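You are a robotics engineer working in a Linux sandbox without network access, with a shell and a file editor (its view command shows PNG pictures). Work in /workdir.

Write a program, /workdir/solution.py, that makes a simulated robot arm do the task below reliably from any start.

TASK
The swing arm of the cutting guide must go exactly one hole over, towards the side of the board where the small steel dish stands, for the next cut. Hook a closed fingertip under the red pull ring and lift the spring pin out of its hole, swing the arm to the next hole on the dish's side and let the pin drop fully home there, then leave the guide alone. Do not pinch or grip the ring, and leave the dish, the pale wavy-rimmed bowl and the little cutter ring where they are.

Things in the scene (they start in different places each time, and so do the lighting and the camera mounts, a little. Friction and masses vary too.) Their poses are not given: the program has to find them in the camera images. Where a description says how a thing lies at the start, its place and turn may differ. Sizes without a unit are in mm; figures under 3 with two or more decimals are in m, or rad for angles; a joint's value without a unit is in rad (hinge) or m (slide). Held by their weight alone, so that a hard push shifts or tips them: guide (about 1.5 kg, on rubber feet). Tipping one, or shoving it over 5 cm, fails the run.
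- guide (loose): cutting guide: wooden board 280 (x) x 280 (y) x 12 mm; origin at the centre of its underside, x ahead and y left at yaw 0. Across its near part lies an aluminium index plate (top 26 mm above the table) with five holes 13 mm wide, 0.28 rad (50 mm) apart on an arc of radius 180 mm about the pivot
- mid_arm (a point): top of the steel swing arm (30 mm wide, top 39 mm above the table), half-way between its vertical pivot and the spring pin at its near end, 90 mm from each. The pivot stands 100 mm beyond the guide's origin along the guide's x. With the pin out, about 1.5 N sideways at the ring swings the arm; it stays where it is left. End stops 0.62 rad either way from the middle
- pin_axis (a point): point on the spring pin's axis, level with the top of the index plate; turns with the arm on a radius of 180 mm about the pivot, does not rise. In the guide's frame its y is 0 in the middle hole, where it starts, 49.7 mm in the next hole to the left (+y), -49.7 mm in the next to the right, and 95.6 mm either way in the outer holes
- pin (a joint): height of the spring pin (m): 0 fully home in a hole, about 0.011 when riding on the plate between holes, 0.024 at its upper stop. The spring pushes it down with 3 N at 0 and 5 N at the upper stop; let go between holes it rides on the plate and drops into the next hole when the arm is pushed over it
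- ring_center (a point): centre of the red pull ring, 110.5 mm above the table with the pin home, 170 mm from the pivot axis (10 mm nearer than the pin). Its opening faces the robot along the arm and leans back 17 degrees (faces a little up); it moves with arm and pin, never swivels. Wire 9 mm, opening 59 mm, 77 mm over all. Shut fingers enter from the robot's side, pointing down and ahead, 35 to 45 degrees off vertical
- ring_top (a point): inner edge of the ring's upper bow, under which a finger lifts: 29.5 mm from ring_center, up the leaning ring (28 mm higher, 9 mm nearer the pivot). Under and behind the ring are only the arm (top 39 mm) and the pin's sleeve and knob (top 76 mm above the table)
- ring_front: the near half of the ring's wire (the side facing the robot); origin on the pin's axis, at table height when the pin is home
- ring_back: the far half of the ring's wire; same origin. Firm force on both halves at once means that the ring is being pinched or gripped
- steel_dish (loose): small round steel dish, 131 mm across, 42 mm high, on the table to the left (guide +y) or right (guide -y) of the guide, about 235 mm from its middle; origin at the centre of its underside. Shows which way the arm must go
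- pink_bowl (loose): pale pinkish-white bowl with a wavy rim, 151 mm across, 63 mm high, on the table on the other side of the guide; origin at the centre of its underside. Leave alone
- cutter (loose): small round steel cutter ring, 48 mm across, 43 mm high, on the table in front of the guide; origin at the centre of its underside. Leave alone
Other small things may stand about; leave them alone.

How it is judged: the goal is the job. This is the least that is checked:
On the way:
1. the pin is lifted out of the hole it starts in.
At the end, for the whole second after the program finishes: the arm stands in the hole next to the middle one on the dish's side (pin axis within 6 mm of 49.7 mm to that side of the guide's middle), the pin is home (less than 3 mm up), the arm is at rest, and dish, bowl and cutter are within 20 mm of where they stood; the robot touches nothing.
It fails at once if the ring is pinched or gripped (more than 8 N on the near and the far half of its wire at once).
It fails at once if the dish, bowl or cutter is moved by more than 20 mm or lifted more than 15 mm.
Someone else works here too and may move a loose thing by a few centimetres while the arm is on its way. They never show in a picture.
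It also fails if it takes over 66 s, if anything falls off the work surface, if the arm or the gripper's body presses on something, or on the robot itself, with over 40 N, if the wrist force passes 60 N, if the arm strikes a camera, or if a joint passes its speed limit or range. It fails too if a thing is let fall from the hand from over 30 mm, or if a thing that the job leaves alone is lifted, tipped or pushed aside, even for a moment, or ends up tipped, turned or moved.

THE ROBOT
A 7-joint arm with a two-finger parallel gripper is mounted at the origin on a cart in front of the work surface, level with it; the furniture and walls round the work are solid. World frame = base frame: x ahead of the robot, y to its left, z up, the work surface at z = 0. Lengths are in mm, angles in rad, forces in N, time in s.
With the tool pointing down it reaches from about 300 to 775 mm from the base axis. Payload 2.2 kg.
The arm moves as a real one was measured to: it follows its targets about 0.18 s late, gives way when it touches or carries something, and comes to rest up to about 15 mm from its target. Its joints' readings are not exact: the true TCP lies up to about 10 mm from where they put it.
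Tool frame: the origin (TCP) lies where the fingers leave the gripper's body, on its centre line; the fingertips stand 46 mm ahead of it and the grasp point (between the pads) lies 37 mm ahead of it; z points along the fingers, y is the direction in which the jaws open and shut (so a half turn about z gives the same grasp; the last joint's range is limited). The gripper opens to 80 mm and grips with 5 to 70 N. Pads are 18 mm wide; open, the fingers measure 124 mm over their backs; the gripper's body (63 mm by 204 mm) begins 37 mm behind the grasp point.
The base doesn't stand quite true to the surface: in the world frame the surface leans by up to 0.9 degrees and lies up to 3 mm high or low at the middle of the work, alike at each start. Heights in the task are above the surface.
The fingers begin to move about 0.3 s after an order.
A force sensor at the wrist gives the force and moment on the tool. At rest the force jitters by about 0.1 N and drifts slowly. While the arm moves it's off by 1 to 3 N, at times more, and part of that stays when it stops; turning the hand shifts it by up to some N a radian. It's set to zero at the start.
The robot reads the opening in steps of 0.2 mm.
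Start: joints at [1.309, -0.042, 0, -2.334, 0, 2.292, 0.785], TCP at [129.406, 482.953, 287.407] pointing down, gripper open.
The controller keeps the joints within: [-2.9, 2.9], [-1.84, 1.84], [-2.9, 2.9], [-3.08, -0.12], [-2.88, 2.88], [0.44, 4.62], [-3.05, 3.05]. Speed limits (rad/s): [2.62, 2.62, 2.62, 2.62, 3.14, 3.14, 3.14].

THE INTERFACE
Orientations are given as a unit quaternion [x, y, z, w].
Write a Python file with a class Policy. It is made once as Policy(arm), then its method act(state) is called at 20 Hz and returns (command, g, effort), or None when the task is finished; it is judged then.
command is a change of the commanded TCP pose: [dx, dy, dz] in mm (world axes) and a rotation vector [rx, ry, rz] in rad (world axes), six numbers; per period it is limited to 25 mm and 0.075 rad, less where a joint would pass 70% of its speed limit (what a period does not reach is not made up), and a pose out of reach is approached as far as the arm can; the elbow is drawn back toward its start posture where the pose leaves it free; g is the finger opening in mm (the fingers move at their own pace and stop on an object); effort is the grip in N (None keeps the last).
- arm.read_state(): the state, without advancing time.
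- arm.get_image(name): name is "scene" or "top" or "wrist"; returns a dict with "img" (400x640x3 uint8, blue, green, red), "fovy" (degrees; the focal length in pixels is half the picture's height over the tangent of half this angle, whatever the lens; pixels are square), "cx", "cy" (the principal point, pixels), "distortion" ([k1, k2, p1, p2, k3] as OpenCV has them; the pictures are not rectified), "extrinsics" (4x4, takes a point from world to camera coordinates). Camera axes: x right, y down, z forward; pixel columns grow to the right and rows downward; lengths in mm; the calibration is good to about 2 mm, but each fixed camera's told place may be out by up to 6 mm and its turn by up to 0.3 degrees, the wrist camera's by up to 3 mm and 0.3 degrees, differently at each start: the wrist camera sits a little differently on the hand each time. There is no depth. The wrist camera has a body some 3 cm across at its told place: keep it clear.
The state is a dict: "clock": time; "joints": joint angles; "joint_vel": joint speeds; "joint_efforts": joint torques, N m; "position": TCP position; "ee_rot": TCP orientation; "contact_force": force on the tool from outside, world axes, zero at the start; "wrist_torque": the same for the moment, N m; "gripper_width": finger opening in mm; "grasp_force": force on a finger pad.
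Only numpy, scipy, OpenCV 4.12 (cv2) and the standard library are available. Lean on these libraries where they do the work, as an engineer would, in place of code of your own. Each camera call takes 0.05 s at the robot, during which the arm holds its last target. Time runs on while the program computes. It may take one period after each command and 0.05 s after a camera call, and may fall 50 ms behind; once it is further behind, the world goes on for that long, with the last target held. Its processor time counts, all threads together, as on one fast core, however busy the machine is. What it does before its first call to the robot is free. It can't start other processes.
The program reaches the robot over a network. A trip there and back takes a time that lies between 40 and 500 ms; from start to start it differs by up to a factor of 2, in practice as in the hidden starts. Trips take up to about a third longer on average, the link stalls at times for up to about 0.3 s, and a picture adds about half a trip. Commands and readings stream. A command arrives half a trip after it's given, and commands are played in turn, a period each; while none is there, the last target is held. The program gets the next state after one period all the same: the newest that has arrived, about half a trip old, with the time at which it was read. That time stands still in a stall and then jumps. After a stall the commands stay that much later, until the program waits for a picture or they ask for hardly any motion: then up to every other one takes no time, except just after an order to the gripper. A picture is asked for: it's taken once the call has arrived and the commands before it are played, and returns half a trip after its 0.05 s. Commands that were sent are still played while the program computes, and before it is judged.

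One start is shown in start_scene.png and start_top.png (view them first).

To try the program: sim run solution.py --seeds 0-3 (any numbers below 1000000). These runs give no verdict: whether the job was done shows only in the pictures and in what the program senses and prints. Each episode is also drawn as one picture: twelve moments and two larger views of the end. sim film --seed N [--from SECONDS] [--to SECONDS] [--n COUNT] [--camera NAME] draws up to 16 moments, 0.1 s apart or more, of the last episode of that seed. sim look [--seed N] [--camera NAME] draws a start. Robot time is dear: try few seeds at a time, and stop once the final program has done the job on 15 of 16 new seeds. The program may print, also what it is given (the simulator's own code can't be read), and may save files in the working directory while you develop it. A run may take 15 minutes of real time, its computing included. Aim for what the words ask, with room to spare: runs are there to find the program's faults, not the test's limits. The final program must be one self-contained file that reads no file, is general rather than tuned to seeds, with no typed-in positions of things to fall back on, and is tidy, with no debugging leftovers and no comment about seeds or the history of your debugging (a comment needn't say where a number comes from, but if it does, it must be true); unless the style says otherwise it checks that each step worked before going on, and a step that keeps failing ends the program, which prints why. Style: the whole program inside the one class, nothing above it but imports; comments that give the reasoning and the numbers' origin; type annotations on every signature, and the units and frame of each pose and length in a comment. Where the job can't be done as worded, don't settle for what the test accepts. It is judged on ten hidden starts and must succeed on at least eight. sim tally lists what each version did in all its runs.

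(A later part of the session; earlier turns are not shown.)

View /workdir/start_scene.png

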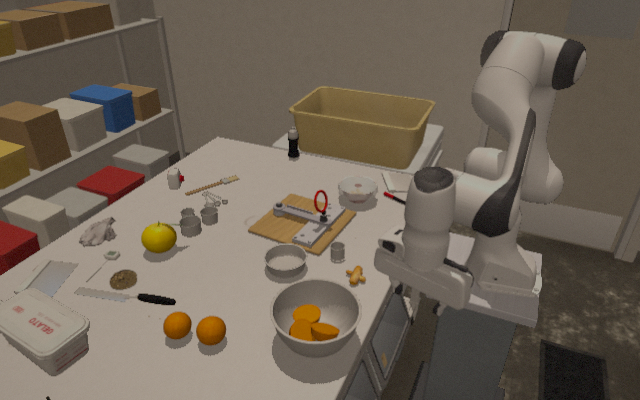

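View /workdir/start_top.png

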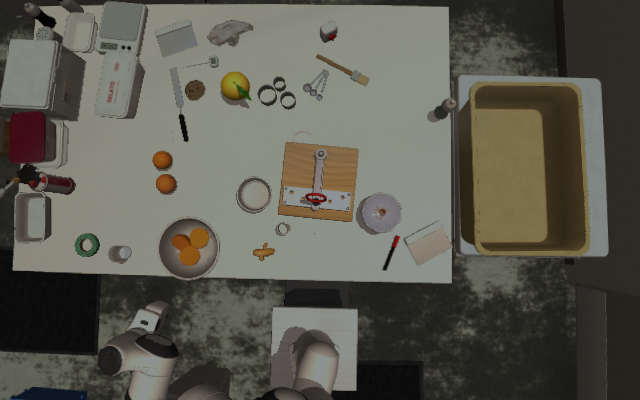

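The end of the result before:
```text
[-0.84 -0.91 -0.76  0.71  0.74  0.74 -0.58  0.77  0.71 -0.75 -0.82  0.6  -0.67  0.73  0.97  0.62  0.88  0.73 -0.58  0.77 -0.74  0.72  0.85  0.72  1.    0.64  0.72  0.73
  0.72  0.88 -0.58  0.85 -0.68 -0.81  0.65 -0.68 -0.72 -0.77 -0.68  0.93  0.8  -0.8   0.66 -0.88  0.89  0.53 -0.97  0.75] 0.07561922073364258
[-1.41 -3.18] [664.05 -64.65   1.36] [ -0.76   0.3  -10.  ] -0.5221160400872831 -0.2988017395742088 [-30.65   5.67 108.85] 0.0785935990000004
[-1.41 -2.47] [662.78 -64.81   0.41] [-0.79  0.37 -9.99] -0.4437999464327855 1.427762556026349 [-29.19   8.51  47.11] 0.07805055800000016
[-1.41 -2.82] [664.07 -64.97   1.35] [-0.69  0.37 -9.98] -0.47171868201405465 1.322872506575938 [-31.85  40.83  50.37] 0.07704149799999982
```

```bash
cd /workdir; cat > wrap.txt <<'E'

import os, pickle
Base=Policy
class Policy(Base):
    def __init__(s,arm):
        super().__init__(arm);s.log=[];s.views=[]
        np.set_printoptions(precision=1,suppress=True,linewidth=170)
    def photograph(s,n):
        v=super().photograph(n);s.views.append((n,dict(v),s.state));return v
    def dish_side(s,v):
        r=super().dish_side(v);print('side',r,s.guide[:2,3]);return r
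    def calibrate_wrist_camera(s):
        super().calibrate_wrist_camera();print('fix',s.mount_fix[:2,3])
    def look(s,search=False):
        import sys
        n=len(s.views)
        super().look(search)
        print('%5.1f %-10s n%d y %5.1f h %5.1f'%(s.state['clock'],sys._getframe(1).f_code.co_name,len(s.views)-n,180*np.sin(s.swing),s.lift),'tip',s.tip_in_ring(),'F',s.state['contact_force']-s.rest_force,'g',s.guide[:3,3],Rotation.from_matrix(s.guide[:3,:3]).as_rotvec(degrees=True))
    def act(s,st):
        r=super().act(st);s.log.append((st,r))
        if r is None:
            Q=np.array([l[0]['joints'] for l in s.log]);print('qmin',Q.min(0),'qmax',Q.max(0))
            k=0
            while os.path.exists(f'/workdir/data/r{k}.pkl'): k+=1
            print('saved',k)
            pickle.dump((s.log,s.views),open(f'/workdir/data/r{k}.pkl','wb'))
        return r
E
cat solution.py wrap.txt > dev.py; sim run dev.py --seeds 0
```

```text
seed 0: ran (35.21 s, 0.08 s of it while the program computed)
  peaks (forces smoothed over 0.04 s; joint_speed as a share of its limit): {'wrist_N': 6.47, 'joint_speed': 0.44}
  printed:
    side -1 [667. -62.]
    fix [-2.5 -2.5]
      6.1 run        n1 y  -0.6 h   1.2 tip [-44.8   6.3  70.9] F [ 1.2 -1.7  1.5] g [667.4 -63.1   4.3] [ -0.9  -0.3 -10.1]
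      8.1 line_up    n1 y  -0.6 h   1.7 tip [-34.4  -1.2  30.3] F [ 1.1 -1.9  1.5] g [666.9 -62.4   4.6] [ -0.9  -0.3 -10.1]
      9.4 line_up    n1 y  -0.5 h   1.7 tip [-28.6   0.6  32.3] F [ 1.1 -2.   1.5] g [667.  -62.6   4.7] [ -0.9  -0.3 -10. ]
     12.2 enter_ring n1 y  -0.9 h   1.6 tip [ 2.8  1.9 -2.8] F [ 0.   0.3 -0.3] g [666.2 -62.6   5. ] [ -1.   -0.3 -10. ]
     14.4 raise_pin  n1 y  -0.6 h   6.3 tip [ 7.7  2.  13.2] F [-2.1 -0.3 -4.7] g [666.5 -63.1   5. ] [ -1.   -0.3 -10. ]
     15.8 raise_pin  n1 y  -0.6 h  14.1 tip [ 7.5  2.  21.8] F [-1.9 -0.9 -5.3] g [666.6 -63.2   4.9] [ -1.   -0.3 -10. ]
     16.9 raise_pin  n1 y   0.8 h  16.6 tip [ 7.4  2.  24.6] F [-1.7 -0.8 -5.6] g [666.7 -63.3   4.9] [ -0.9  -0.4 -10. ]
     20.1 swing_to   n1 y -38.2 h  15.3 tip [ 0.5  0.1 35.3] F [-1.6  1.2 -5.4] g [664.3 -63.7   3. ] [ -0.9  -0.3 -10.1]
     21.5 swing_to   n1 y -48.6 h  15.0 tip [-0.7 -0.6 38.1] F [-1.8  1.6 -5.6] g [663.8 -64.    2.3] [ -1.   -0.3 -10.1]
     24.0 swing_to   n1 y -49.2 h  17.1 tip [-0.6 -0.6 40.2] F [-3.4  1.7 -5.8] g [667.  -65.2   2.2] [-1.  -0.4 -9.7]
     26.8 set_pin    n1 y -49.5 h   1.4 tip [ 1.6 -2.2 10.8] F [-0.2  0.5  0. ] g [666.6 -64.8   2. ] [-1.1 -0.3 -9.7]
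     26.8 back_out   n1 y -49.7 h   1.3 tip [ 1.6 -2.3 10.7] F [-0.2  0.5  0. ] g [666.6 -64.8   2.1] [-1.1 -0.3 -9.7]
     28.9 back_out   n1 y -49.7 h   1.7 tip [ 4.1 -0.4 -3.1] F [0.2 0.5 0. ] g [666.8 -64.4   2.6] [-1.1 -0.3 -9.7]
     33.6 run        n1 y -49.3 h  -0.0 tip [-46.4   1.5  76.8] F [ 0.3  0.7 -0.2] g [667.1 -64.1   2.9] [-0.9 -0.  -9.7]
    Done: pin at y = -49.3 mm, -0.0 mm up
    qmin [-0.9 -0.  -0.4 -2.6 -0.6  2.3  0.5] qmax [ 1.3  0.6  0.6 -2.3  0.2  3.6  0.9]
    saved 0
seed 0 drawn, picture: /workdir/pics/film_4_0.png
1 run
```

View /workdir/pics/film_4_0.png

```bash
cd /workdir; cat > show.py <<'E'
import pickle,cv2,numpy as np,sys
np.set_printoptions(precision=1,suppress=True,linewidth=170)
log,views=pickle.load(open(f'data/r{sys.argv[1]}.pkl','rb'))
I=[v['img'][60:400,100:540].copy() for n,v,s in views if n=='wrist'][1:]
while len(I)%4:I.append(I[0]*0)
cv2.imwrite('v.png',np.vstack([np.hstack(I[i:i+4]) for i in range(0,len(I),4)]))
if len(sys.argv)>2:
    p=log[0][0]['position'].copy()
    for i,(st,r) in enumerate(log[:-1]):
        p+=r[0][:3]
        if float(sys.argv[2])<st['clock']<float(sys.argv[3]) and i%3==0: print('%.2f'%st['clock'],p,st['position'],st['position']-p,st['contact_force'])
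E
python3 show.py 0 12 27
```

View /workdir/v.png

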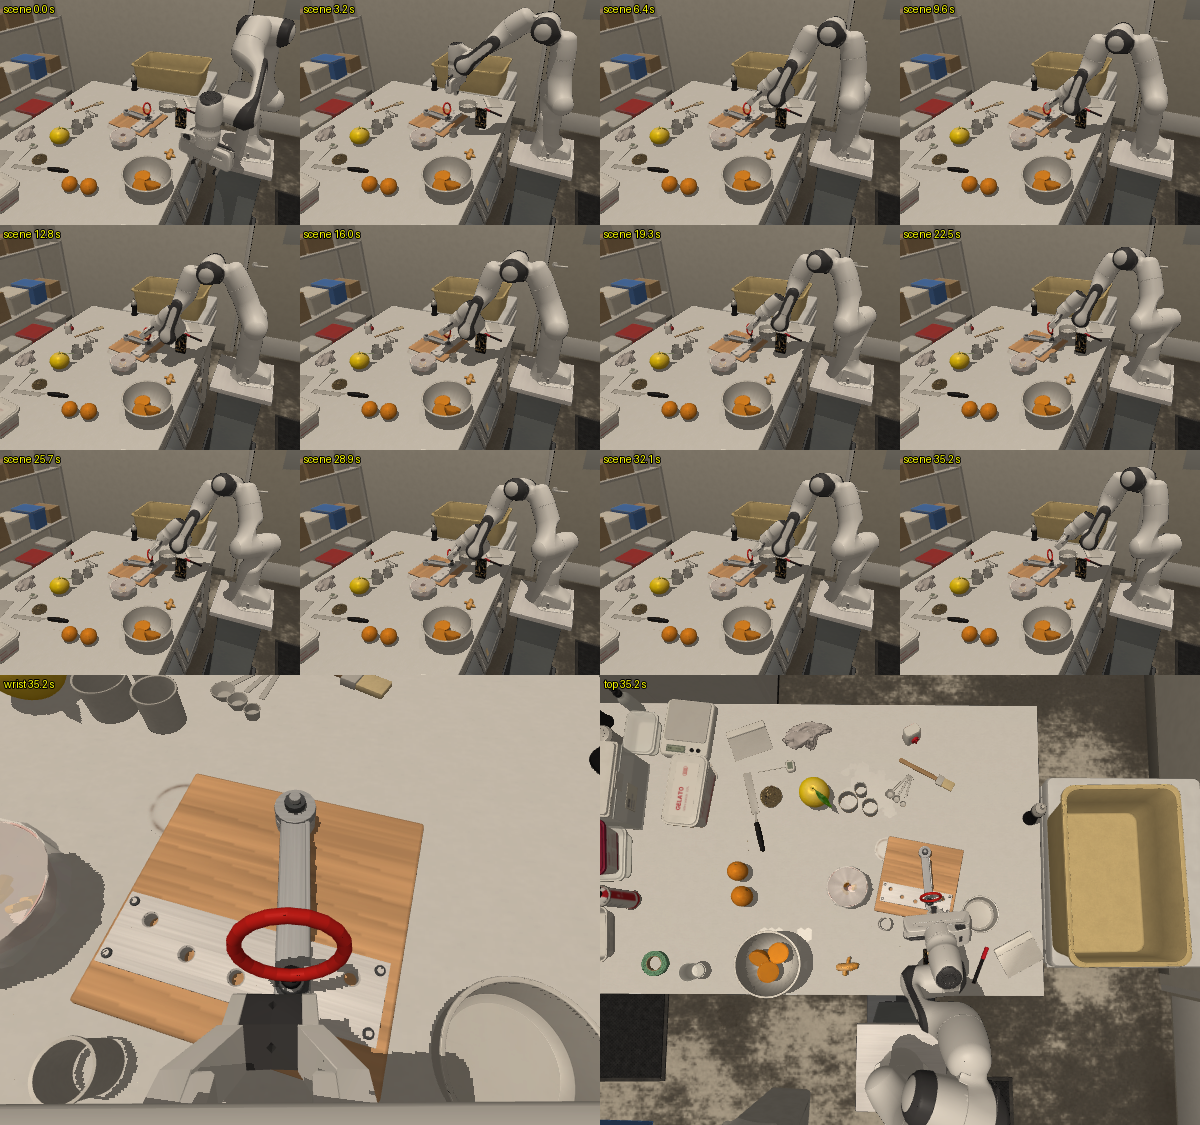

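```text
12.16 [582.4 -45.  138.9] [575.3 -43.9 139.6] [-7.1  1.1  0.8] [ 1.1 -1.7  1.2]
12.46 [582.4 -44.9 140.1] [575.3 -44.3 139.6] [-7.1  0.7 -0.5] [ 0.9 -1.7  1.2]
12.60 [582.4 -44.8 142.5] [575.4 -44.3 139.6] [-7.1  0.5 -2.8] [ 1.3 -1.8  1.4]
12.76 [582.4 -44.7 145.8] [575.6 -44.6 139.8] [-6.8  0.1 -6. ] [ 1.  -1.9  1.5]
12.90 [582.4 -44.5 149.8] [576.2 -44.9 140.4] [-6.2 -0.4 -9.4] [ 1.1 -1.7  1.2]
13.06 [582.4 -44.3 154.2] [577.2 -44.8 141.4] [ -5.2  -0.5 -12.7] [ 1.2 -1.9  1.4]
13.21 [582.4 -44.1 158.6] [578.2 -44.7 143.3] [ -4.2  -0.6 -15.4] [ 1.2 -2.1  1.3]
13.36 [582.4 -43.9 162.9] [579.6 -44.5 147.4] [ -2.8  -0.6 -15.5] [ 1.4 -2.   1. ]
13.50 [582.4 -43.7 166.7] [580.1 -44.5 149.4] [ -2.3  -0.8 -17.3] [-0.4 -1.9 -1.2]
13.65 [582.4 -43.6 169.8] [580.3 -44.7 150.3] [ -2.1  -1.1 -19.5] [-0.9 -2.1 -2.3]
13.80 [582.4 -43.5 171.8] [580.4 -44.7 151. ] [ -2.   -1.2 -20.8] [-1.4 -2.6 -2.7]
13.95 [582.4 -43.5 172.6] [580.5 -44.7 152.5] [ -1.9  -1.2 -20. ] [-2.  -2.3 -2.8]
14.11 [582.4 -43.5 172.6] [580.5 -44.7 154.5] [ -1.9  -1.2 -18. ] [-1.3 -2.1 -2.8]
14.26 [582.4 -43.5 172.6] [580.5 -44.7 155.5] [ -1.9  -1.2 -17. ] [-1.1 -2.4 -3.3]
14.41 [582.4 -43.5 172.6] [580.5 -44.7 155.6] [ -2.   -1.2 -16.9] [-1.1 -2.2 -3.2]
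14.72 [582.4 -43.4 173.6] [580.4 -44.8 155.6] [ -2.   -1.4 -18. ] [-1.  -2.4 -3.1]
14.86 [582.4 -43.1 176.1] [580.4 -44.8 155.6] [ -2.   -1.7 -20.4] [-1.1 -2.3 -3.3]
15.02 [582.5 -42.8 179. ] [580.5 -44.8 156.2] [ -2.   -2.  -22.9] [-1.6 -2.6 -3.6]
15.17 [582.5 -42.5 181.5] [580.5 -44.7 158. ] [ -2.   -2.3 -23.5] [-1.8 -2.2 -3.4]
15.32 [582.5 -42.4 182.5] [580.5 -44.7 160.6] [ -2.   -2.3 -21.9] [-1.5 -2.9 -3.8]
15.47 [582.5 -42.4 182.5] [580.5 -44.7 163.1] [ -2.   -2.3 -19.5] [-1.1 -2.9 -3.9]
15.62 [582.5 -42.4 182.5] [580.4 -44.6 164.2] [ -2.1  -2.3 -18.4] [-0.7 -3.  -3.7]
15.77 [582.5 -42.4 182.5] [580.3 -44.6 164.2] [ -2.2  -2.3 -18.3] [-0.7 -2.9 -3.8]
16.06 [582.5 -42.1 183.4] [580.3 -44.6 164.2] [ -2.2  -2.5 -19.2] [-0.6 -2.9 -4. ]
16.21 [582.6 -41.6 185. ] [580.3 -44.6 164.3] [ -2.2  -3.  -20.8] [-0.9 -2.9 -4. ]
16.36 [582.6 -41.3 185.9] [580.4 -44.5 164.6] [ -2.2  -3.2 -21.3] [-0.8 -3.  -4.1]
16.51 [582.6 -41.3 185.9] [580.6 -44.1 165.8] [ -2.   -2.7 -20.1] [-0.9 -2.7 -3.9]
16.65 [582.6 -41.3 185.9] [580.7 -43.7 166.8] [ -1.9  -2.4 -19.1] [-0.9 -2.8 -4. ]
16.81 [582.6 -41.3 185.9] [580.6 -43.7 167. ] [ -2.   -2.4 -18.8] [-0.9 -2.6 -4.3]
17.10 [582.5 -41.9 185.9] [580.6 -43.7 167. ] [ -1.9  -1.7 -18.9] [-0.6 -2.6 -4.2]
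17.26 [582.2 -43.7 186. ] [580.6 -43.7 167. ] [ -1.6  -0.  -18.9] [-0.6 -2.7 -4.1]
17.41 [581.7 -46.3 186.1] [580.5 -43.6 167. ] [ -1.2   2.7 -19.1] [-0.5 -2.8 -4.4]
17.56 [581.1 -49.8 186.2] [580.5 -43.9 167. ] [ -0.7   5.9 -19.1] [-0.9 -1.5 -4.8]
17.71 [580.6 -54.  186.3] [580.3 -44.6 167. ] [ -0.2   9.3 -19.3] [-1.2 -0.7 -4.3]
17.85 [580.1 -58.6 186.5] [579.9 -45.6 166.8] [ -0.1  12.9 -19.7] [-0.6  0.6 -4.3]
18.00 [579.7 -63.5 186.6] [579.2 -49.1 166.8] [ -0.5  14.4 -19.9] [-1.5  0.7 -4.1]
18.15 [579.4 -68.6 186.8] [578.2 -54.2 166.8] [ -1.2  14.4 -20.1] [-1.8  0.1 -4.2]
18.30 [579.2 -73.6 187. ] [577.2 -59.5 166.8] [ -2.   14.1 -20.2] [ 0.6 -0.1 -3.8]
18.45 [579.2 -78.5 187.2] [575.9 -64.6 167.4] [ -3.3  13.8 -19.7] [-0.4  0.  -3.7]
18.60 [579.3 -82.9 187.3] [574.1 -69.4 168. ] [ -5.2  13.5 -19.3] [-0.2  0.6 -3.8]
18.76 [579.5 -86.9 187.5] [572.2 -73.9 168.9] [ -7.3  13.  -18.5] [ 0.6  0.2 -2.9]
18.90 [579.7 -90.2 187.6] [571.  -77.6 170.1] [ -8.7  12.6 -17.4] [ 0.8  0.2 -3.8]
19.05 [579.9 -92.6 187.7] [570.1 -81.6 171.5] [ -9.8  11.  -16.1] [ 0.5 -0.3 -3.7]
19.21 [580.  -94.  187.7] [569.4 -85.3 173.2] [-10.6   8.7 -14.5] [ 0.1  0.1 -3.6]
19.35 [580.  -94.3 187.7] [568.9 -87.4 174.5] [-11.2   6.8 -13.2] [ 0.2 -0.3 -4.5]
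19.50 [580.  -94.3 187.7] [568.6 -88.6 175.4] [-11.5   5.6 -12.3] [-0.1 -0.  -3.8]
19.66 [580.  -94.3 187.7] [568.6 -88.7 175.9] [-11.4   5.6 -11.8] [-0.3 -0.1 -3.9]
19.80 [580.  -94.3 187.7] [568.6 -88.7 176.1] [-11.4   5.5 -11.6] [-0.5 -0.3 -3.9]
19.95 [580.  -94.3 187.7] [568.7 -88.7 176.4] [-11.4   5.5 -11.3] [-0.6 -0.8 -3.8]
20.10 [580.  -94.4 187.7] [568.7 -88.8 176.6] [-11.4   5.6 -11.1] [-0.5 -0.8 -3.9]
20.41 [580.1 -96.3 188.1] [568.6 -88.9 176.6] [-11.5   7.4 -11.4] [-0.6 -0.5 -3.9]
20.57 [580.4 -99.5 188.7] [568.6 -88.9 176.7] [-11.8  10.5 -12. ] [-0.4 -0.6 -4.1]
20.72 [ 580.7 -103.   189.4] [568.5 -89.5 177.1] [-12.2  13.5 -12.3] [ 0.  -0.  -4.3]
20.87 [ 580.9 -105.8  189.9] [568.2 -91.  177.9] [-12.7  14.8 -12.1] [ 0.3  0.3 -4.2]
21.02 [ 581.1 -107.   190.2] [567.9 -94.9 178.6] [-13.2  12.1 -11.5] [-0.1  0.3 -4. ]
21.16 [ 581.1 -107.   190.2] [567.9 -99.  179.1] [-13.2   8.  -11.1] [ 0.1 -0.1 -3.8]
21.32 [ 581.1 -107.   190.2] [ 568.  -101.2  178.9] [-13.1   5.8 -11.3] [-0.6  0.  -4.2]
21.47 [ 581.1 -107.   190.2] [ 568.  -101.2  178.9] [-13.1   5.8 -11.3] [-0.6 -0.8 -3.9]
21.77 [ 581.1 -107.5  191.2] [ 568.  -101.3  179.2] [-13.1   6.2 -12. ] [-0.7 -0.6 -4. ]
21.92 [ 581.2 -108.2  192.6] [ 568.  -101.4  179.2] [-13.2   6.8 -13.3] [-0.7 -0.7 -3.7]
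22.07 [ 581.2 -108.3  192.7] [ 568.  -101.6  180. ] [-13.2   6.7 -12.8] [-0.8 -0.4 -3.7]
22.22 [ 581.2 -108.3  192.7] [ 568.1 -101.8  180.9] [-13.1   6.4 -11.8] [-1.6 -0.2 -4. ]
22.37 [ 581.2 -108.3  192.7] [ 568.4 -102.3  180.9] [-12.9   5.9 -11.8] [-2.1  0.2 -4.1]
22.52 [ 581.2 -108.3  192.7] [ 568.7 -102.5  180.8] [-12.5   5.7 -11.9] [-2.1 -0.3 -4.1]
22.67 [ 581.2 -108.3  192.7] [ 569.1 -102.7  180.8] [-12.2   5.6 -12. ] [-2.2 -0.5 -4. ]
22.82 [ 581.2 -108.3  192.7] [ 569.4 -102.8  180.8] [-11.8   5.4 -11.9] [-1.8 -0.1 -4.4]
22.98 [ 581.2 -108.3  192.7] [ 569.8 -103.   180.9] [-11.4   5.3 -11.8] [-2.2 -0.2 -4.2]
23.12 [ 581.2 -108.3  192.7] [ 570.1 -103.1  180.9] [-11.2   5.2 -11.8] [-2.  -0.4 -4.1]
23.27 [ 581.2 -108.3  192.7] [ 570.4 -103.2  181. ] [-10.8   5.1 -11.8] [-2.1 -0.3 -4.2]
23.42 [ 581.2 -108.3  192.7] [ 570.6 -103.3  181. ] [-10.6   5.  -11.7] [-2.2 -0.3 -4.1]
23.57 [ 581.2 -108.3  192.7] [ 570.9 -103.4  181. ] [-10.3   4.9 -11.7] [-1.9 -0.5 -4.1]
23.72 [ 581.2 -108.3  192.7] [ 571.1 -103.5  181. ] [-10.1   4.8 -11.7] [-2.3 -0.4 -4. ]
23.88 [ 581.2 -108.3  192.7] [ 571.3 -103.6  181.1] [ -9.9   4.7 -11.7] [-2.2 -0.5 -3.7]
24.02 [ 581.2 -108.3  192.7] [ 571.5 -103.7  181.1] [ -9.7   4.6 -11.6] [-2.3 -0.4 -4.3]
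24.49 [ 581.2 -108.3  191.6] [ 571.8 -103.8  181.1] [ -9.4   4.5 -10.5] [-2.  -0.6 -4.2]
24.64 [ 581.2 -108.3  189.4] [ 571.9 -103.8  180.9] [-9.4  4.4 -8.5] [-2.  -0.4 -4.1]
24.79 [ 581.2 -108.2  186.4] [ 571.8 -103.9  180.1] [-9.4  4.3 -6.3] [-2.  -0.5 -3.9]
24.93 [ 581.2 -108.2  182.6] [ 571.6 -104.1  178.5] [-9.6  4.2 -4. ] [-0.2  0.3 -3.9]
25.09 [ 581.2 -108.2  178.3] [ 571.2 -104.3  176.2] [-10.    3.9  -2.1] [ 0.5  0.  -3.9]
25.24 [ 581.3 -108.2  173.7] [ 570.8 -104.3  173.5] [-10.4   3.9  -0.2] [ 0.7 -1.7 -2.9]
25.39 [ 581.3 -108.2  169. ] [ 570.2 -104.7  170.1] [-11.1   3.5   1. ] [-0.3 -1.1 -2.8]
25.53 [ 581.3 -108.2  164.5] [ 570.1 -105.   167.9] [-11.2   3.2   3.4] [-3. -1.  1.]
25.68 [ 581.3 -108.2  160.2] [ 570.3 -105.   167.1] [-11.    3.1   6.9] [-3.7 -0.8  2.4]
25.84 [ 581.3 -108.1  156.4] [ 570.6 -104.8  165.6] [-10.7   3.3   9.2] [-0.9 -1.3  2.6]
25.99 [ 581.3 -108.1  153.3] [ 571.1 -104.6  162.6] [-10.2   3.6   9.3] [-0.2 -1.3  2.1]
26.14 [ 581.3 -108.1  151.2] [ 572.1 -104.7  158.8] [-9.2  3.4  7.6] [ 1.6 -1.6  0.9]
26.29 [ 581.3 -108.1  150.1] [ 572.9 -105.   155.2] [-8.4  3.1  5.1] [ 1.1 -1.2  1.1]
26.44 [ 581.3 -108.1  150. ] [ 573.3 -105.2  152.7] [-8.1  3.   2.7] [ 1.2 -1.8  1.3]
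26.59 [ 581.3 -108.1  150. ] [ 573.4 -105.2  151.5] [-7.9  3.   1.5] [ 0.9 -1.6  1.5]
26.73 [ 581.3 -108.1  150. ] [ 573.6 -105.2  151.4] [-7.7  2.9  1.4] [ 1.  -1.5  1.4]
```

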